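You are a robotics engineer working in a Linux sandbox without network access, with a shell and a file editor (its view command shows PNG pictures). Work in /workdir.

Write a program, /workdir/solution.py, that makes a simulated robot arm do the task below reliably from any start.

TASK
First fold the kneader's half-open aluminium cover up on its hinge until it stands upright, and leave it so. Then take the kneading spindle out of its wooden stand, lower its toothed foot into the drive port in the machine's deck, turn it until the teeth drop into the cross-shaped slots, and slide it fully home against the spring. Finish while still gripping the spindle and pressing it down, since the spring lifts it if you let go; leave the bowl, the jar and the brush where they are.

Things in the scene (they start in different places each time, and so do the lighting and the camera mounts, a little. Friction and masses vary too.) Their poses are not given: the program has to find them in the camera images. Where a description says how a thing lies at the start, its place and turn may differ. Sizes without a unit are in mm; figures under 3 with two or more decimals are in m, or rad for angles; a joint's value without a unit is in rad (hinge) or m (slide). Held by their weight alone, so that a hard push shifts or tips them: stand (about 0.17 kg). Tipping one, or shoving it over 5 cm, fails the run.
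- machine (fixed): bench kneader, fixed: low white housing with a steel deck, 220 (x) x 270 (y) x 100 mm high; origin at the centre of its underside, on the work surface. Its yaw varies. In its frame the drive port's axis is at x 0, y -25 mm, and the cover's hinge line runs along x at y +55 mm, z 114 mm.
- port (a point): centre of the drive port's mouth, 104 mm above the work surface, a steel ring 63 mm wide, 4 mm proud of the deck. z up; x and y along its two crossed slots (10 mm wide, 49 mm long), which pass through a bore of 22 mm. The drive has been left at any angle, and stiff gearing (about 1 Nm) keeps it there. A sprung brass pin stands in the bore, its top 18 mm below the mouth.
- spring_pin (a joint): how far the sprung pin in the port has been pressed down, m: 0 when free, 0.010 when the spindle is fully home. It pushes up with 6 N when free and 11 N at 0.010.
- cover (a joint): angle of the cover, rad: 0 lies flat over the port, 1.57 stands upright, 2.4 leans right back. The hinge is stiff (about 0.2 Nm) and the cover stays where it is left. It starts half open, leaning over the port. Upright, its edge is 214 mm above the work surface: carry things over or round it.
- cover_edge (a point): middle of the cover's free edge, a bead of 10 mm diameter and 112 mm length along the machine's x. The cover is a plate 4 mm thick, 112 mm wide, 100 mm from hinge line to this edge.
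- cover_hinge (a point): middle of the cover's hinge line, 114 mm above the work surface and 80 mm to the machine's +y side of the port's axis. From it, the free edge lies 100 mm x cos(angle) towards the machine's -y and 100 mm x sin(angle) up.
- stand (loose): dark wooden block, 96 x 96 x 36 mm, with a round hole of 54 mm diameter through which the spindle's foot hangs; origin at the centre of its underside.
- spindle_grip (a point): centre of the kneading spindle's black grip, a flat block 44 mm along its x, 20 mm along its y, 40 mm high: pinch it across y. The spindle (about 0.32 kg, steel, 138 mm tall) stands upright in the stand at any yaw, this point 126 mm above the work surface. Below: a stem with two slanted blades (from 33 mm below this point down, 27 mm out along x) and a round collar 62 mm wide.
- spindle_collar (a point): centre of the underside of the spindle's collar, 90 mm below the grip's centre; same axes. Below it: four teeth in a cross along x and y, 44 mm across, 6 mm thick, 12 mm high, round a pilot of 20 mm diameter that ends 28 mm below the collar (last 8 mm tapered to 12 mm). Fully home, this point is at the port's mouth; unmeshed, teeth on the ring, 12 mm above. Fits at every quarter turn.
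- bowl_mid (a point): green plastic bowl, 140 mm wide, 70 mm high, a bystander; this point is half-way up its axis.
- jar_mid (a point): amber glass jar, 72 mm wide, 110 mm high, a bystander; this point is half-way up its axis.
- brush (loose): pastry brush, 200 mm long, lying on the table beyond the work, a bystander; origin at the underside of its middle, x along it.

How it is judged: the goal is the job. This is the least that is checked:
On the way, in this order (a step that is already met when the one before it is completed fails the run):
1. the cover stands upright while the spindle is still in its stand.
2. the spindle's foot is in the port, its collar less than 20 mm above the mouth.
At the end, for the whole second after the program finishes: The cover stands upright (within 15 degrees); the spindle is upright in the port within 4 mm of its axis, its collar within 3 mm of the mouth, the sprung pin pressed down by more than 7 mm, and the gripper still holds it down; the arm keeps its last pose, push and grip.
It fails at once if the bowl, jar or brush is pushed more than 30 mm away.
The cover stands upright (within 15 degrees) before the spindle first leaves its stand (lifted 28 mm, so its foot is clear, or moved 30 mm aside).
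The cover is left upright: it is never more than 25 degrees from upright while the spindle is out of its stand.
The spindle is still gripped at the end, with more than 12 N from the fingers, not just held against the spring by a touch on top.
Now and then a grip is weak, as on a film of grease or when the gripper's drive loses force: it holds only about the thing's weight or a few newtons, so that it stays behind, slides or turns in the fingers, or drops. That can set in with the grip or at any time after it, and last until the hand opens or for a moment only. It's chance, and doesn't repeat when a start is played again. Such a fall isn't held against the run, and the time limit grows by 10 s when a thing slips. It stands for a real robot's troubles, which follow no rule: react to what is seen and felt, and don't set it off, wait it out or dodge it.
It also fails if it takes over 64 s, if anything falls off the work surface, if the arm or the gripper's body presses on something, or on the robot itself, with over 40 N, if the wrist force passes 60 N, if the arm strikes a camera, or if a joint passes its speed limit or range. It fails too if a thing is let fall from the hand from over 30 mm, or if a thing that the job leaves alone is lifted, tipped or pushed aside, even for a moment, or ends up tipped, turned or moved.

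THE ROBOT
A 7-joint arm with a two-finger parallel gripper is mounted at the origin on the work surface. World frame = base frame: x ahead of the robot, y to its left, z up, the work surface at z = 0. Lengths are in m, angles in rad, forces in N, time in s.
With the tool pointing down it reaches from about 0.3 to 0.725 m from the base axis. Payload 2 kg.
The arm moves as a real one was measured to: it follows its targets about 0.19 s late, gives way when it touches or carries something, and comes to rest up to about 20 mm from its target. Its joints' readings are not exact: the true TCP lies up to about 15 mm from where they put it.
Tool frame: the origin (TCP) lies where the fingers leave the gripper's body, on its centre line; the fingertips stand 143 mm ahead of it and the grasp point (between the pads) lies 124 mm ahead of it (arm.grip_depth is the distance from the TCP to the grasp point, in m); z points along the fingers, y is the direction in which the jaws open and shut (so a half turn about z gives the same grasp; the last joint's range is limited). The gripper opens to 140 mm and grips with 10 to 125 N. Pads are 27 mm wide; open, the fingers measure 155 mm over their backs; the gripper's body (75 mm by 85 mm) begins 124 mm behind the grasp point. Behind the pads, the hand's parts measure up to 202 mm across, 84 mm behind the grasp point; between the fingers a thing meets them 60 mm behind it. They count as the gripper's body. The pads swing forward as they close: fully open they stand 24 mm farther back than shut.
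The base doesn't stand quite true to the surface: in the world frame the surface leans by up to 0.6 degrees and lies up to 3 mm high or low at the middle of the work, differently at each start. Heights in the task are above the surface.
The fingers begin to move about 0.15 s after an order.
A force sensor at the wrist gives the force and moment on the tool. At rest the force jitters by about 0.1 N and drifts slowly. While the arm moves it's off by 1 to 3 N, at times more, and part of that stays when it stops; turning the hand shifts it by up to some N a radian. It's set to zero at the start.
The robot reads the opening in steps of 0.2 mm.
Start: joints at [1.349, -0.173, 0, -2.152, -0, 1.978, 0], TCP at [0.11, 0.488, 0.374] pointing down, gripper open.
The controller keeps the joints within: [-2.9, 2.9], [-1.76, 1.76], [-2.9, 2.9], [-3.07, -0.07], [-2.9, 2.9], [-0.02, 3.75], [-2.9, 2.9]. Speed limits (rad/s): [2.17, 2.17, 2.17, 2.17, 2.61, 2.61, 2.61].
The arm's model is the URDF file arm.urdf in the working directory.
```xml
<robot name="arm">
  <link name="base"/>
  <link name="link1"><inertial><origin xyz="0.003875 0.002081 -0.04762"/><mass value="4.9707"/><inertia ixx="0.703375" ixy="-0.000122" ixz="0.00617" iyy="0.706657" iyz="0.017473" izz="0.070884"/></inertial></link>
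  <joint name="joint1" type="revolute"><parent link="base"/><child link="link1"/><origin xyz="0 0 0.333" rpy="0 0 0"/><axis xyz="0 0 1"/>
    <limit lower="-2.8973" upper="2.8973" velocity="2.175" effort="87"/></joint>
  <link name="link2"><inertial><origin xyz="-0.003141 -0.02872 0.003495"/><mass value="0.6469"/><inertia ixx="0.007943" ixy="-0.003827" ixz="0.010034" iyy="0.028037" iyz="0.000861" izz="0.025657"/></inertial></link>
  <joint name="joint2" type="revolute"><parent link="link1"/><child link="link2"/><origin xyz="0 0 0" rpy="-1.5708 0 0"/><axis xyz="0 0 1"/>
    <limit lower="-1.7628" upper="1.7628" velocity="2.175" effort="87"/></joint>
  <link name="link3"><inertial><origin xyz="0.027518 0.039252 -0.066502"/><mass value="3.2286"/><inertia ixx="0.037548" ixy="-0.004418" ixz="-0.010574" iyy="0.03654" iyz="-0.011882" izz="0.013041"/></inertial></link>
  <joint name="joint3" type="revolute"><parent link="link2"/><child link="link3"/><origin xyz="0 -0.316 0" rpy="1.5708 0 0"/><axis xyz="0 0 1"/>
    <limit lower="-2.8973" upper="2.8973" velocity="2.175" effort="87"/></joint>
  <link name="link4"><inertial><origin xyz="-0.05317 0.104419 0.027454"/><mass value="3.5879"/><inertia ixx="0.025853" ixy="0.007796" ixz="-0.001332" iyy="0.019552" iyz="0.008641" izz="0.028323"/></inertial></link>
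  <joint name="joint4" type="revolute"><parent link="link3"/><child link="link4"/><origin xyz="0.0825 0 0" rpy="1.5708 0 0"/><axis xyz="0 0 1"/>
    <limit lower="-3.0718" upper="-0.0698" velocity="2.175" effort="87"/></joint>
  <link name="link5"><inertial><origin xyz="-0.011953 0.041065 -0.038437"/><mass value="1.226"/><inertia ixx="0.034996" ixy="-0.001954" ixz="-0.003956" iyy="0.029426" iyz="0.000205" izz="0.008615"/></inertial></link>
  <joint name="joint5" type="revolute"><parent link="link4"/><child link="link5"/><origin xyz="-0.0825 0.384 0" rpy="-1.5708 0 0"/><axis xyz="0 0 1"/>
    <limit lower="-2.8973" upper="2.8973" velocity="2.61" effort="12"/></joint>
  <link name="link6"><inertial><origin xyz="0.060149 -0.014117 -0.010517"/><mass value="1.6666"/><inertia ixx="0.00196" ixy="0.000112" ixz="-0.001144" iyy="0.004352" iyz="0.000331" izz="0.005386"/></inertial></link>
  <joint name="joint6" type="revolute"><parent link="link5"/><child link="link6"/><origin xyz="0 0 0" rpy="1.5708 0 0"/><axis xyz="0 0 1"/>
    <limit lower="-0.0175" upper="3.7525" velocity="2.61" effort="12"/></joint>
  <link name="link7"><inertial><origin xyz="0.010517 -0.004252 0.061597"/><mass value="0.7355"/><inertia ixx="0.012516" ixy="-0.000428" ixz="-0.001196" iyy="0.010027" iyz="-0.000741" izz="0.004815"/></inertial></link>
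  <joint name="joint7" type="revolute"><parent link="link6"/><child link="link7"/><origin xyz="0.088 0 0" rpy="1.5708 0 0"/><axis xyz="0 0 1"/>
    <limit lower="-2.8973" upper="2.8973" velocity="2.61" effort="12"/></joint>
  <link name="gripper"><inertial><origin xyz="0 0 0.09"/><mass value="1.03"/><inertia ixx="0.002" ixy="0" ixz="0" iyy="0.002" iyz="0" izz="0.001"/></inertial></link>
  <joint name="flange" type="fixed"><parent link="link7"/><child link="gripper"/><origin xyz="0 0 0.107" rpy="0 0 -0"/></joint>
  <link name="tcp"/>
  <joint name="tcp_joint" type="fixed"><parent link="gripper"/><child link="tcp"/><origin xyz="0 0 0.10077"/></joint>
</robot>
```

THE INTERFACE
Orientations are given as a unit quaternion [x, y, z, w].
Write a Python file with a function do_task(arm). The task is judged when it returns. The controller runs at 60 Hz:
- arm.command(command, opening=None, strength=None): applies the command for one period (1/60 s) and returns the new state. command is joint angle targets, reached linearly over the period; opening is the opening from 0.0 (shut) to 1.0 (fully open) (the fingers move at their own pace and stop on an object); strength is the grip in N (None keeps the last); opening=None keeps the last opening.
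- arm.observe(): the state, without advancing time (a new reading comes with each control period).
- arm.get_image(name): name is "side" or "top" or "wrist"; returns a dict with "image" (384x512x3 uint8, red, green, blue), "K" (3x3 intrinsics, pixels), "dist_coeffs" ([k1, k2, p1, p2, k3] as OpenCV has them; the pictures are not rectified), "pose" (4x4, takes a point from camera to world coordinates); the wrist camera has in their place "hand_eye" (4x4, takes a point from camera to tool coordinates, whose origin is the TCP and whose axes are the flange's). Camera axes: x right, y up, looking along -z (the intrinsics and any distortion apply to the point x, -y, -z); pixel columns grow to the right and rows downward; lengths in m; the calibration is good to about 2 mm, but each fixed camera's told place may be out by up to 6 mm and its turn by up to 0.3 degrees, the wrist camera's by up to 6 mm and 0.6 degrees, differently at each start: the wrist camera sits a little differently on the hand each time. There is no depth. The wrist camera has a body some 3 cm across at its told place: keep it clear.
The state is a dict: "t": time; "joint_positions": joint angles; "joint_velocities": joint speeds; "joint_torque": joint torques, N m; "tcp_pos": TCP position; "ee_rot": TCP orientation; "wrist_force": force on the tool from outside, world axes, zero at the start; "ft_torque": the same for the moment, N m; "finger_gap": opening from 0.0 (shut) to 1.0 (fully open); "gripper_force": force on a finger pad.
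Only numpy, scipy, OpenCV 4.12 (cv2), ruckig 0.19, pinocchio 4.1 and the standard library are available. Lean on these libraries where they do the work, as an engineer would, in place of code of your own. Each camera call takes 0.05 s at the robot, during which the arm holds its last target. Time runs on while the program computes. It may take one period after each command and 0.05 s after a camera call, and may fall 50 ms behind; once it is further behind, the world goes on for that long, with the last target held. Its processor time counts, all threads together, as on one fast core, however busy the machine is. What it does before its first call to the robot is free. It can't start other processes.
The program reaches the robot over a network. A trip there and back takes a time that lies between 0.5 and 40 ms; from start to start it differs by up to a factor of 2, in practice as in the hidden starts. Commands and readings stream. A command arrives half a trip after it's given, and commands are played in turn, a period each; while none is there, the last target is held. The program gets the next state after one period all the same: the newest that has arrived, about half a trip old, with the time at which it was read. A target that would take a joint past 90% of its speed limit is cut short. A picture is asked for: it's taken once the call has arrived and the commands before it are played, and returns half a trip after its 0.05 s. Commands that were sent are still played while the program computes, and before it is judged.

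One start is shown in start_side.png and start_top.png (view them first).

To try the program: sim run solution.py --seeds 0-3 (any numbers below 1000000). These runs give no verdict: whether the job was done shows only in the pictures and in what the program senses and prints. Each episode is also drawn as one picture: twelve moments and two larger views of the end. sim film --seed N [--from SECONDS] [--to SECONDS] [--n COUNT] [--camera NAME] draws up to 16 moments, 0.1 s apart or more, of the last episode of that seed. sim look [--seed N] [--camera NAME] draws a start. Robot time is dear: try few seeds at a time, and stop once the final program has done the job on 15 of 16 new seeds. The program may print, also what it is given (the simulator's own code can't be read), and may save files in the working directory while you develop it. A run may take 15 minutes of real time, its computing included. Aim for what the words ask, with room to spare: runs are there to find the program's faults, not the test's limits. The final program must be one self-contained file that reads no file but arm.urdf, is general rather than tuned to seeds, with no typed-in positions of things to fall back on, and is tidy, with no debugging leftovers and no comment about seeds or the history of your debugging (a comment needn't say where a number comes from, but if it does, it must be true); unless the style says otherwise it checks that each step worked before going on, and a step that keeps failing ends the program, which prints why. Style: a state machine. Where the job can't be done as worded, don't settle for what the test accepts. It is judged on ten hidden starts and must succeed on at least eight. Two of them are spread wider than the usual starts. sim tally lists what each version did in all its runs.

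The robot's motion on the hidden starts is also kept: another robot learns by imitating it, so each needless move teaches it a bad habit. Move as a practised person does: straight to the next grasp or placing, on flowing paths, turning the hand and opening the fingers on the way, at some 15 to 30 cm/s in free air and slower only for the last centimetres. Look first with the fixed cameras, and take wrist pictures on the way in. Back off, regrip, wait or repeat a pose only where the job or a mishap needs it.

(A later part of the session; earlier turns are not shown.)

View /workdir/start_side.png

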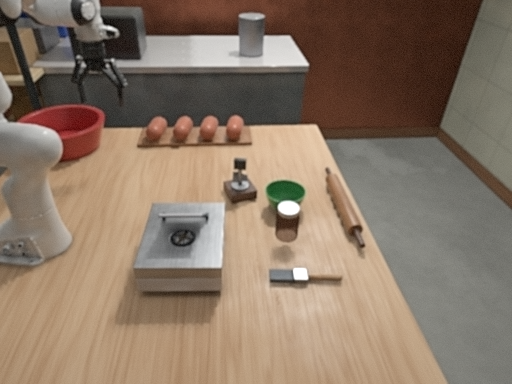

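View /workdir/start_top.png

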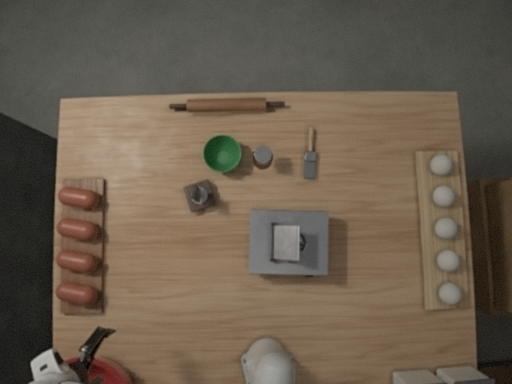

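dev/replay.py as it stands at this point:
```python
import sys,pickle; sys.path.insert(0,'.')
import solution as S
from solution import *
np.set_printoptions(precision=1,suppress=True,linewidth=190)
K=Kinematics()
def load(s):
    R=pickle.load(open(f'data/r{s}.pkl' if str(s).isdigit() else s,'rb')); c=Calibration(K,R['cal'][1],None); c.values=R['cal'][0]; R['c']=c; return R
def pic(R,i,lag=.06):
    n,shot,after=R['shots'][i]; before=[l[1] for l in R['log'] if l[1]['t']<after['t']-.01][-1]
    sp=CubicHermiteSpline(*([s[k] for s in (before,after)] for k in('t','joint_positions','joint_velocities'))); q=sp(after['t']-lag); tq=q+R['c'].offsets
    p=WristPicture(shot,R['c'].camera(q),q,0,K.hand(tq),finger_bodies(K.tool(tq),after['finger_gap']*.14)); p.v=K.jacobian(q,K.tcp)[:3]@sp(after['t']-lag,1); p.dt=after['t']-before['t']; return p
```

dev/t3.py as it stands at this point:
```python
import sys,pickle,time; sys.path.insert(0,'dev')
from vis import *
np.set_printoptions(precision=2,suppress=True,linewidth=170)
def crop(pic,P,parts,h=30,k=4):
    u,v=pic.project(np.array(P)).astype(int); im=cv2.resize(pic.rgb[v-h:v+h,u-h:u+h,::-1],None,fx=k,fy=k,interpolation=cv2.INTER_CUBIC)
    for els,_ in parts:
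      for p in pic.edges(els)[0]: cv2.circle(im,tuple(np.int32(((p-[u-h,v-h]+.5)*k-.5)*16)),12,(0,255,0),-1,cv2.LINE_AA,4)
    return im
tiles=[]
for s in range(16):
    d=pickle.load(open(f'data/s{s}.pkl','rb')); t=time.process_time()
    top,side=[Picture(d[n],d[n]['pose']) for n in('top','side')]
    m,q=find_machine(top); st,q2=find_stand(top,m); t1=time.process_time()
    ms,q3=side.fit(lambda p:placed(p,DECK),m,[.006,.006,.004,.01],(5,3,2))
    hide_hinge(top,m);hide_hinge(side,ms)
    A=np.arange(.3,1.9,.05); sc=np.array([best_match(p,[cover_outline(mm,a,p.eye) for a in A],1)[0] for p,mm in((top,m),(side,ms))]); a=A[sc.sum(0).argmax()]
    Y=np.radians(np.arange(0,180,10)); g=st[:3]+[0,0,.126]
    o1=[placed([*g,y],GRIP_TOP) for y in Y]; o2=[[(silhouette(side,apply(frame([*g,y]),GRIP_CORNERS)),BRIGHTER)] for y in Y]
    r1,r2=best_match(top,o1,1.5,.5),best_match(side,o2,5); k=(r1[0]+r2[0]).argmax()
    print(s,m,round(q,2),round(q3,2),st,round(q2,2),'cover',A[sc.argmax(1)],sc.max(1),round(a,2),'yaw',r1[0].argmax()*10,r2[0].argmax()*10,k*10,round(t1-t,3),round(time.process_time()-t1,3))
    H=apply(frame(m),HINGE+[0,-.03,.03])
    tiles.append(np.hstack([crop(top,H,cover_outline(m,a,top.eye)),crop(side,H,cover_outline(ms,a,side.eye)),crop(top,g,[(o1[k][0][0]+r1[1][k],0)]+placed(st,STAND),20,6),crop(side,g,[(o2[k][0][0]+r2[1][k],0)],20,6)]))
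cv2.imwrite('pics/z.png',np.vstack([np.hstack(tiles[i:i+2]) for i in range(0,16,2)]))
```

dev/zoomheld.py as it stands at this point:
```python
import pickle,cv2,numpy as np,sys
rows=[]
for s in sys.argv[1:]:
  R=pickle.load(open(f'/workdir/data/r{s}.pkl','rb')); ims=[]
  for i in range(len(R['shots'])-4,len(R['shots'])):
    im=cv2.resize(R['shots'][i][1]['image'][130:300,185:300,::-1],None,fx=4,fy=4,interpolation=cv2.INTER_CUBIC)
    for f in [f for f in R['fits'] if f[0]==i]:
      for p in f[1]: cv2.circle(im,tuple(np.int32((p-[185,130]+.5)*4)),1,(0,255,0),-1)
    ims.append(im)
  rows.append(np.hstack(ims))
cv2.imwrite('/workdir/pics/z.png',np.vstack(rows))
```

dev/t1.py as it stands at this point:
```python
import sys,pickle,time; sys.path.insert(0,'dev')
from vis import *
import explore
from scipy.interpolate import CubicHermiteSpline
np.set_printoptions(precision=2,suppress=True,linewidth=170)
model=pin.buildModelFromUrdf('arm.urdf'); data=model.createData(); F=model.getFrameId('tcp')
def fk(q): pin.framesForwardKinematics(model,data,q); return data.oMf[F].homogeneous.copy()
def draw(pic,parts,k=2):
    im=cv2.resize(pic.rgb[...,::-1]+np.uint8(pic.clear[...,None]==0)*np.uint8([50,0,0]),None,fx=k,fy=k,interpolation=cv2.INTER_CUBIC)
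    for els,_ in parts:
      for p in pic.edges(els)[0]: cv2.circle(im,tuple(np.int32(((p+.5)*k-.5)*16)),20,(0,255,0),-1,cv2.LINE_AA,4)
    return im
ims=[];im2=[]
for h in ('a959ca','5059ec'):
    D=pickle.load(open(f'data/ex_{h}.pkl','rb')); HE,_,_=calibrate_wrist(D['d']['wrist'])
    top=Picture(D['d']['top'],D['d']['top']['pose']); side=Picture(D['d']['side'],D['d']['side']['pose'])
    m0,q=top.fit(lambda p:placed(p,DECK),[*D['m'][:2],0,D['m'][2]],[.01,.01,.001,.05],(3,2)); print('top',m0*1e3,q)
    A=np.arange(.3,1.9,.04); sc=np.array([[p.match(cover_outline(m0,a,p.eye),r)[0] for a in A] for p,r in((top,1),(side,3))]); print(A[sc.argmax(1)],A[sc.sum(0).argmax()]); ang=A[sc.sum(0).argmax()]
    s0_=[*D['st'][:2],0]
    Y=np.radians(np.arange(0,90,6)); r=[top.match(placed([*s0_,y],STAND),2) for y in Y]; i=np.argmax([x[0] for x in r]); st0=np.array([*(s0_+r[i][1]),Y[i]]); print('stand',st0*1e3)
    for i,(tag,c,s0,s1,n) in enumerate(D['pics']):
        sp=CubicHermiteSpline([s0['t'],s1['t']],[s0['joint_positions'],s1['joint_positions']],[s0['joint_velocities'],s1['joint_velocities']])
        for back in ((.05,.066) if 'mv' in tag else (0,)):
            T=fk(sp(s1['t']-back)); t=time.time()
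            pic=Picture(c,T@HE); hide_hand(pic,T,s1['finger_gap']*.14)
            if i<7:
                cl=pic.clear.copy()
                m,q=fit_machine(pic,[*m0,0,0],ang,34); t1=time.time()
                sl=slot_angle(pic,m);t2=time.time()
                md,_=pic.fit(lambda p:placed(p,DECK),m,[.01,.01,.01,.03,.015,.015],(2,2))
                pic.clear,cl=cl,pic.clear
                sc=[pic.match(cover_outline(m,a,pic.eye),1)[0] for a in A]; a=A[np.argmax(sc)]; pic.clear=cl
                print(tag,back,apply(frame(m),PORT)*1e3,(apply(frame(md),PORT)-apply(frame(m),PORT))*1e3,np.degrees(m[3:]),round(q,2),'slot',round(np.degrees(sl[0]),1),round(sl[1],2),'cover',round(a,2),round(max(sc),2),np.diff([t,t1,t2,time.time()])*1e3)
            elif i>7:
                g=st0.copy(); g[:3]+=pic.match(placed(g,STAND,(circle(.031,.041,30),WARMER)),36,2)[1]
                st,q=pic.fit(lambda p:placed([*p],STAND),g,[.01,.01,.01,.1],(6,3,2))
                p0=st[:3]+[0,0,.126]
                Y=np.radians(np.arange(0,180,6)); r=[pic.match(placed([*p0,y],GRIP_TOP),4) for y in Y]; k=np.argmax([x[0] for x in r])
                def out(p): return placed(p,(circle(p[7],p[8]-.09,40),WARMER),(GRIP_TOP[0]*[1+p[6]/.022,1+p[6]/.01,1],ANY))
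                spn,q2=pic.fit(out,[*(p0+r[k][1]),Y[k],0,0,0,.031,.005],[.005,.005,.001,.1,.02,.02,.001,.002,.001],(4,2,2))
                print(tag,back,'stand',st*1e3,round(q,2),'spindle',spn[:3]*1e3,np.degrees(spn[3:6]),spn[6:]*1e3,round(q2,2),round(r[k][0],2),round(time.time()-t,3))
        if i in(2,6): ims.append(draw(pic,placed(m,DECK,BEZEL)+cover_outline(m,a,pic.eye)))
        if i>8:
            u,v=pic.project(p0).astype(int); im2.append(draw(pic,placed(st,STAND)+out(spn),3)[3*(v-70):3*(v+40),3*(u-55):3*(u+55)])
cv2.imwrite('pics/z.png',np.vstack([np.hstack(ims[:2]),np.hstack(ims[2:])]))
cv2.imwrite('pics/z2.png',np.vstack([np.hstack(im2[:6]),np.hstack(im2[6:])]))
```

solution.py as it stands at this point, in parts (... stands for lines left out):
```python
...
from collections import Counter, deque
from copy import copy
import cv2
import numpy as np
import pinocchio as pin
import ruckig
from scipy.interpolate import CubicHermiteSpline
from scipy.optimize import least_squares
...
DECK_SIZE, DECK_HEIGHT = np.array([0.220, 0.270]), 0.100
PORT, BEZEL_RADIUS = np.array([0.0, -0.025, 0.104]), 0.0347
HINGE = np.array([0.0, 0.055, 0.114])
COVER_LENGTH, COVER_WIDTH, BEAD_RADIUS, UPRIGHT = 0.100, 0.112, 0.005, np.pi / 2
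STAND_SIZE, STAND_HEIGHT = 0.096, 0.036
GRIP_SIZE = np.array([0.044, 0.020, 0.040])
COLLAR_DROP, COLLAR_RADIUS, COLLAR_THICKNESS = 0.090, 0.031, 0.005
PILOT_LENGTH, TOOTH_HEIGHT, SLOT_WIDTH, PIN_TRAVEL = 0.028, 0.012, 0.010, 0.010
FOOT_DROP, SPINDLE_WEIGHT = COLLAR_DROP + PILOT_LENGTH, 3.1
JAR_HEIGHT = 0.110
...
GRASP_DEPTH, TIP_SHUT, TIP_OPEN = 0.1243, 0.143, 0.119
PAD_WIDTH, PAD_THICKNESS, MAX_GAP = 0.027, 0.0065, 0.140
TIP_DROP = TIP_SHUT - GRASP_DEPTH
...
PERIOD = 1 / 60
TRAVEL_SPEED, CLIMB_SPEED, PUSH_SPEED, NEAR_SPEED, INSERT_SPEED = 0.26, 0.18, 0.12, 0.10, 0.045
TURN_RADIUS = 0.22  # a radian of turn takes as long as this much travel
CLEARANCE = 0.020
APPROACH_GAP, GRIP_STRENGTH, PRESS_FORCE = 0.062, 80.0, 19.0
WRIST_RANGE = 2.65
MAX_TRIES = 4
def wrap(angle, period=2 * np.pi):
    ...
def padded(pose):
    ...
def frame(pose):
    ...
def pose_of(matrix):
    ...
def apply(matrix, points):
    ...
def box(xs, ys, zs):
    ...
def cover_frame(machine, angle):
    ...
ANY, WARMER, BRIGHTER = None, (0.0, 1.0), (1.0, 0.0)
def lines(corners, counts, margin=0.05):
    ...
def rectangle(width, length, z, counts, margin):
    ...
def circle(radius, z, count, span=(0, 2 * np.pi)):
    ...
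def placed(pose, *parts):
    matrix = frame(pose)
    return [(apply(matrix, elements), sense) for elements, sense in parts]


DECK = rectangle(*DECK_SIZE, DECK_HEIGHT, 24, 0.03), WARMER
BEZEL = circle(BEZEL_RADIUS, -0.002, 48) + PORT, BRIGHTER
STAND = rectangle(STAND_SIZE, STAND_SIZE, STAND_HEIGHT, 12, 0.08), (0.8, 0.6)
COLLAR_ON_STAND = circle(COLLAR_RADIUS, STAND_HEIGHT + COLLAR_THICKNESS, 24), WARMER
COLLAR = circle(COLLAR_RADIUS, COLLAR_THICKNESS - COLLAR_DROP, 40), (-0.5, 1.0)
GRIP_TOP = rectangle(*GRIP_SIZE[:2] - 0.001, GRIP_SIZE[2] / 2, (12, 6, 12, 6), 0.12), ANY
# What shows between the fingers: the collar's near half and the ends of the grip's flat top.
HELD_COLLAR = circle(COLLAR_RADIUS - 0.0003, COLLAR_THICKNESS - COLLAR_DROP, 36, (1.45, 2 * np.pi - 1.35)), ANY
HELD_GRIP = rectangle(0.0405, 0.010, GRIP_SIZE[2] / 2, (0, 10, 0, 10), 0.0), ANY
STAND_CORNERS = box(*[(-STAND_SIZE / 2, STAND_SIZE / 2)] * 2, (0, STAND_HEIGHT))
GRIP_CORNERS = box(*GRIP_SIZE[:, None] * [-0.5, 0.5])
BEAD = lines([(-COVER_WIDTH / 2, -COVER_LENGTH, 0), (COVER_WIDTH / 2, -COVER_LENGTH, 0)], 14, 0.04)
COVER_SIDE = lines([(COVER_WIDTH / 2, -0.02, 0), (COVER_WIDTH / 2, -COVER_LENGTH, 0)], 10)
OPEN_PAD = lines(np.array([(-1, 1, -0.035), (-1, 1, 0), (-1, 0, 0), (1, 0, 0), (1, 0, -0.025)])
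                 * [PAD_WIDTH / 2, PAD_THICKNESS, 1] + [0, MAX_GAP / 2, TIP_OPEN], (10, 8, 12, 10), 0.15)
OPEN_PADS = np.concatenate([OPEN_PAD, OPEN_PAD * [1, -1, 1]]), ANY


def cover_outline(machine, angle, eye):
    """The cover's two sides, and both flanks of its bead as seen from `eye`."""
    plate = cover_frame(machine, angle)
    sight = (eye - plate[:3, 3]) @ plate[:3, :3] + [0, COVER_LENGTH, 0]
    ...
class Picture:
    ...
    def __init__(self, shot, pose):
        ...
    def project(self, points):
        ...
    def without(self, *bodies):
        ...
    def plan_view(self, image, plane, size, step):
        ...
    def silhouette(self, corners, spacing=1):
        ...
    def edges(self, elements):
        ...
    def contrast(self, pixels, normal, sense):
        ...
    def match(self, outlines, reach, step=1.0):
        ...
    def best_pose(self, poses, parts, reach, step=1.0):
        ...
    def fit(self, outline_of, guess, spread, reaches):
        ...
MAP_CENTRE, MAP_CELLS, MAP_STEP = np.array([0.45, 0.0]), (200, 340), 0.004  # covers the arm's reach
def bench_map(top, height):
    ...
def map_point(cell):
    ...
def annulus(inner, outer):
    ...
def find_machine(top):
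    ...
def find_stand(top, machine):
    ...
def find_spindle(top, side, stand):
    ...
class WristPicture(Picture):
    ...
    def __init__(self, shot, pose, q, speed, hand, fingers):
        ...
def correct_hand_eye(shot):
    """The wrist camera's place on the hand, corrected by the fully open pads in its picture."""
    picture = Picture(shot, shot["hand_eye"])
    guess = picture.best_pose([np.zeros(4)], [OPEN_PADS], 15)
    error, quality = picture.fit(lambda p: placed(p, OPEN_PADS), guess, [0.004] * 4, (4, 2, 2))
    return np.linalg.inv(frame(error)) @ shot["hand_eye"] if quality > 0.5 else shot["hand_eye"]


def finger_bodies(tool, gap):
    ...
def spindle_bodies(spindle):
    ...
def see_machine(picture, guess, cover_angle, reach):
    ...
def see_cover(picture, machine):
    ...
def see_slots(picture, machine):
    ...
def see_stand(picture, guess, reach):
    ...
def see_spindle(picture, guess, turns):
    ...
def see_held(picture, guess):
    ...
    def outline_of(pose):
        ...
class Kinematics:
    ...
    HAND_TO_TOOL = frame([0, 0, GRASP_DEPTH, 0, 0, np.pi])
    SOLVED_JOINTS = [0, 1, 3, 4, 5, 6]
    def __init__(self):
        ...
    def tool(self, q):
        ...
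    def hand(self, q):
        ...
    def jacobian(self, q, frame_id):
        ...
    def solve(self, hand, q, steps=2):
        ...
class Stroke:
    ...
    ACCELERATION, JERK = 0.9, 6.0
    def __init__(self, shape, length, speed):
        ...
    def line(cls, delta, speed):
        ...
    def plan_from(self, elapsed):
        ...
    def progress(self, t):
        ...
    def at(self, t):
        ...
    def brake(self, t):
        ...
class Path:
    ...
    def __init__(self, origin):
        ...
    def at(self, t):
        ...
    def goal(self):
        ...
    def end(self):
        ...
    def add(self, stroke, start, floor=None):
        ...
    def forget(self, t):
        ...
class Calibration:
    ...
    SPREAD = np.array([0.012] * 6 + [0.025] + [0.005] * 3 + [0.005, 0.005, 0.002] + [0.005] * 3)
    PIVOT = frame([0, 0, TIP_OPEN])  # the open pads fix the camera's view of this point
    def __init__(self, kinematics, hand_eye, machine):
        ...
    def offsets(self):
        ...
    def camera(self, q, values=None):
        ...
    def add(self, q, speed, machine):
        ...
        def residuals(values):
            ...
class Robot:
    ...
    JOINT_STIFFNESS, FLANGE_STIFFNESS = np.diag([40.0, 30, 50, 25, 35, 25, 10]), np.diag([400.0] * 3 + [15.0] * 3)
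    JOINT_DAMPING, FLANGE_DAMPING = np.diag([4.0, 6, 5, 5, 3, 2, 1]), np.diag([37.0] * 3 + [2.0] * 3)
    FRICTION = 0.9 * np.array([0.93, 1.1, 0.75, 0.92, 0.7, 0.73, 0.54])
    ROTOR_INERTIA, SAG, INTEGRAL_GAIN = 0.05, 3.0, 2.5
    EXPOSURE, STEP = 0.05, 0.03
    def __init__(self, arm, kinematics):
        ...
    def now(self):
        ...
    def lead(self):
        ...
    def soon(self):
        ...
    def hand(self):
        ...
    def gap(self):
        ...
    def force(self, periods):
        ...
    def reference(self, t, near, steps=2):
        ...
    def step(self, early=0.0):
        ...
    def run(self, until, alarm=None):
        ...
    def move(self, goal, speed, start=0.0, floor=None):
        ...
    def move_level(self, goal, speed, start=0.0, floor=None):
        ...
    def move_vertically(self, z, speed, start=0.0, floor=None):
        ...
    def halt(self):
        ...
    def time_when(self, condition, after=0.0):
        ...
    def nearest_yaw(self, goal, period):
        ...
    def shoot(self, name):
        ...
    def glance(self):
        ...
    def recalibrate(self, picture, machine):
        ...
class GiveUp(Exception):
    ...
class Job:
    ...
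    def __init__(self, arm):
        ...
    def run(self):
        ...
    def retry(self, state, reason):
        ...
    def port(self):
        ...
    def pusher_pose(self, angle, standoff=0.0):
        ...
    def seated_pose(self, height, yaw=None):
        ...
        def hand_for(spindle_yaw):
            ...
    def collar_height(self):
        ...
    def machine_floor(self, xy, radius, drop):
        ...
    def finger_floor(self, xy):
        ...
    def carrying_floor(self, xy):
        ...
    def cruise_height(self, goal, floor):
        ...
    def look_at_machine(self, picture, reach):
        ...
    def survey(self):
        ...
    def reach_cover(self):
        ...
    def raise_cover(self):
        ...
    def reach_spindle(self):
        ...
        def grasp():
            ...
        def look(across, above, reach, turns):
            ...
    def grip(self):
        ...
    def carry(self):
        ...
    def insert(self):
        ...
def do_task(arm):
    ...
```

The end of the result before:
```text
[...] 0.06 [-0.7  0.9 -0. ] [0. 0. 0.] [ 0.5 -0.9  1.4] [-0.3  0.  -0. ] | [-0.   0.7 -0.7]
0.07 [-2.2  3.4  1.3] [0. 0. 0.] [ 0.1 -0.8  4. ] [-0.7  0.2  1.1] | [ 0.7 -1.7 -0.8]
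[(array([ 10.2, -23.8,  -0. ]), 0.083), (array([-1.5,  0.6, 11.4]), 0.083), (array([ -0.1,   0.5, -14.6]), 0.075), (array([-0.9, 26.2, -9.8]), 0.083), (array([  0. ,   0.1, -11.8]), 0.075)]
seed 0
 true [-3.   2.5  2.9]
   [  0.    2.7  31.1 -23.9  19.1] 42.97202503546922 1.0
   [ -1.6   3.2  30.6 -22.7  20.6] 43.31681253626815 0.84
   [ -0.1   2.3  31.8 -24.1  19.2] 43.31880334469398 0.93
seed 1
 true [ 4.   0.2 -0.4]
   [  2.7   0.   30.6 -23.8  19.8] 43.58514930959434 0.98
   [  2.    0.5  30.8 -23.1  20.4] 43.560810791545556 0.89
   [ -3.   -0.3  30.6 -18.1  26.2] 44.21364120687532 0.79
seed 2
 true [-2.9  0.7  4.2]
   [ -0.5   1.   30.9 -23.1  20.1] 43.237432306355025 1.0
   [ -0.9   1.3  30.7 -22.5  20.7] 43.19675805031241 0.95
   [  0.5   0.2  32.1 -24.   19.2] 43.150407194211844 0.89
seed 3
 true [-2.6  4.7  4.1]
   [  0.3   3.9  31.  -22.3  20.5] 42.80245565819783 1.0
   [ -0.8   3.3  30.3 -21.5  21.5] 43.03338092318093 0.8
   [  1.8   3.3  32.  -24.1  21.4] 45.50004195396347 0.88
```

```bash
cd /workdir; python - <<'E'
s=open('solution.py').read()
def rep(a,b,n=1):
    global s
    assert s.count(a)>=1,a
    s=s.replace(a,b)
rep("OPEN_PADS = np.concatenate([OPEN_PAD, OPEN_PAD * [1, -1, 1]]), ANY","OPEN_PADS = np.concatenate([OPEN_PAD[:, ::-1], OPEN_PAD * [1, -1, 1]]), (0.6, 0.8)")
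rep("picture.best_pose([np.zeros(4)], [OPEN_PADS], 15)","picture.best_pose([[0, 0, z, 0] for z in np.linspace(-0.006, 0.006, 5)], [OPEN_PADS], 15, 1.5)")
open('solution.py','w').write(s)
E
cat > dev/t5.py <<'E'
import sys; sys.path.insert(0,'dev')
from replay import *
T=[];E=[]
for s in range(16):
    c=pickle.load(open(f'data/s{s}.pkl','rb'))['wrist']; he=correct_hand_eye(c); e=pose_of(c['hand_eye']@np.linalg.inv(he)); E.append(e)
    p=Picture(c,he); q=p.fit(lambda x:placed(x,OPEN_PADS),[0]*4,[1e-5]*4,(2,))[1]; print(s,e[:4]*1e3,q); px,n=p.edges(OPEN_PADS[0]); row=[]
    for u0 in (95,335):
        im=cv2.resize(c['image'][200:280,u0:u0+60,::-1],None,fx=4,fy=4,interpolation=cv2.INTER_CUBIC)
        for a,b in zip(px,n): cv2.circle(im,tuple(np.int32((a-[u0,200]+.5)*4)),1,(0,255,0),-1); cv2.circle(im,tuple(np.int32((a+2*b-[u0,200]+.5)*4)),0,(255,255,255),-1)
        row.append(im)
    T.append(np.hstack(row))
print(np.mean(E,0)*1e3)
cv2.imwrite('pics/z.png',np.vstack([np.hstack(T[i:i+4]) for i in range(0,16,4)]))
R=load(2); p=pic(R,8); im=cv2.resize(p.rgb[...,::-1],None,fx=3,fy=3,interpolation=cv2.INTER_CUBIC)
for a in p.edges(np.concatenate([x[0] for x in placed(R['final']['machine'],DECK,BEZEL)]))[0]: cv2.circle(im,tuple(np.int32((a+.5)*3)),1,(0,255,0),-1)
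cv2.imwrite('pics/z2.png',im)
E
OMP_NUM_THREADS=1 python dev/t5.py
```

View /workdir/pics/z.png

View /workdir/pics/z2.png

```text
0 [ 1.8 -3.2 -5.5 -5. ] 0.875
1 [ 1.1  2.1 -4.6 -1.9] 0.875
2 [ 4.2 -0.5  4.2 -8.3] 0.7625
3 [  1.2   2.2   3.5 -10. ] 0.7875
4 [-2.3 -2.1  0.8 -3.6] 0.775
5 [-5.7 -3.6 -1.2  4.9] 0.8
6 [-0.9 -3.6 -8.2 -0.5] 0.875
7 [ 0.7  1.3 -0.4 -6.1] 0.7875
8 [ 0.1 -0.5 -5.2  7.6] 0.75
9 [-1.7 -4.7 -4.8  1.1] 0.7625
10 [ 2.   2.1 -0.8 -3.2] 0.7625
11 [ 3.5 -4.5 -1.7  7.8] 0.825
12 [-0.4  2.8  1.9 -5.6] 0.8375
13 [-1.7 -5.5 -6.1  5.1] 0.8375
14 [ 1.2 -3.2 -4.9  3.2] 0.7875
15 [-0.7  5.3 -4.  -3.5] 0.8125
[ 0.2 -1.  -2.3 -1.1  0.   0. ]
```

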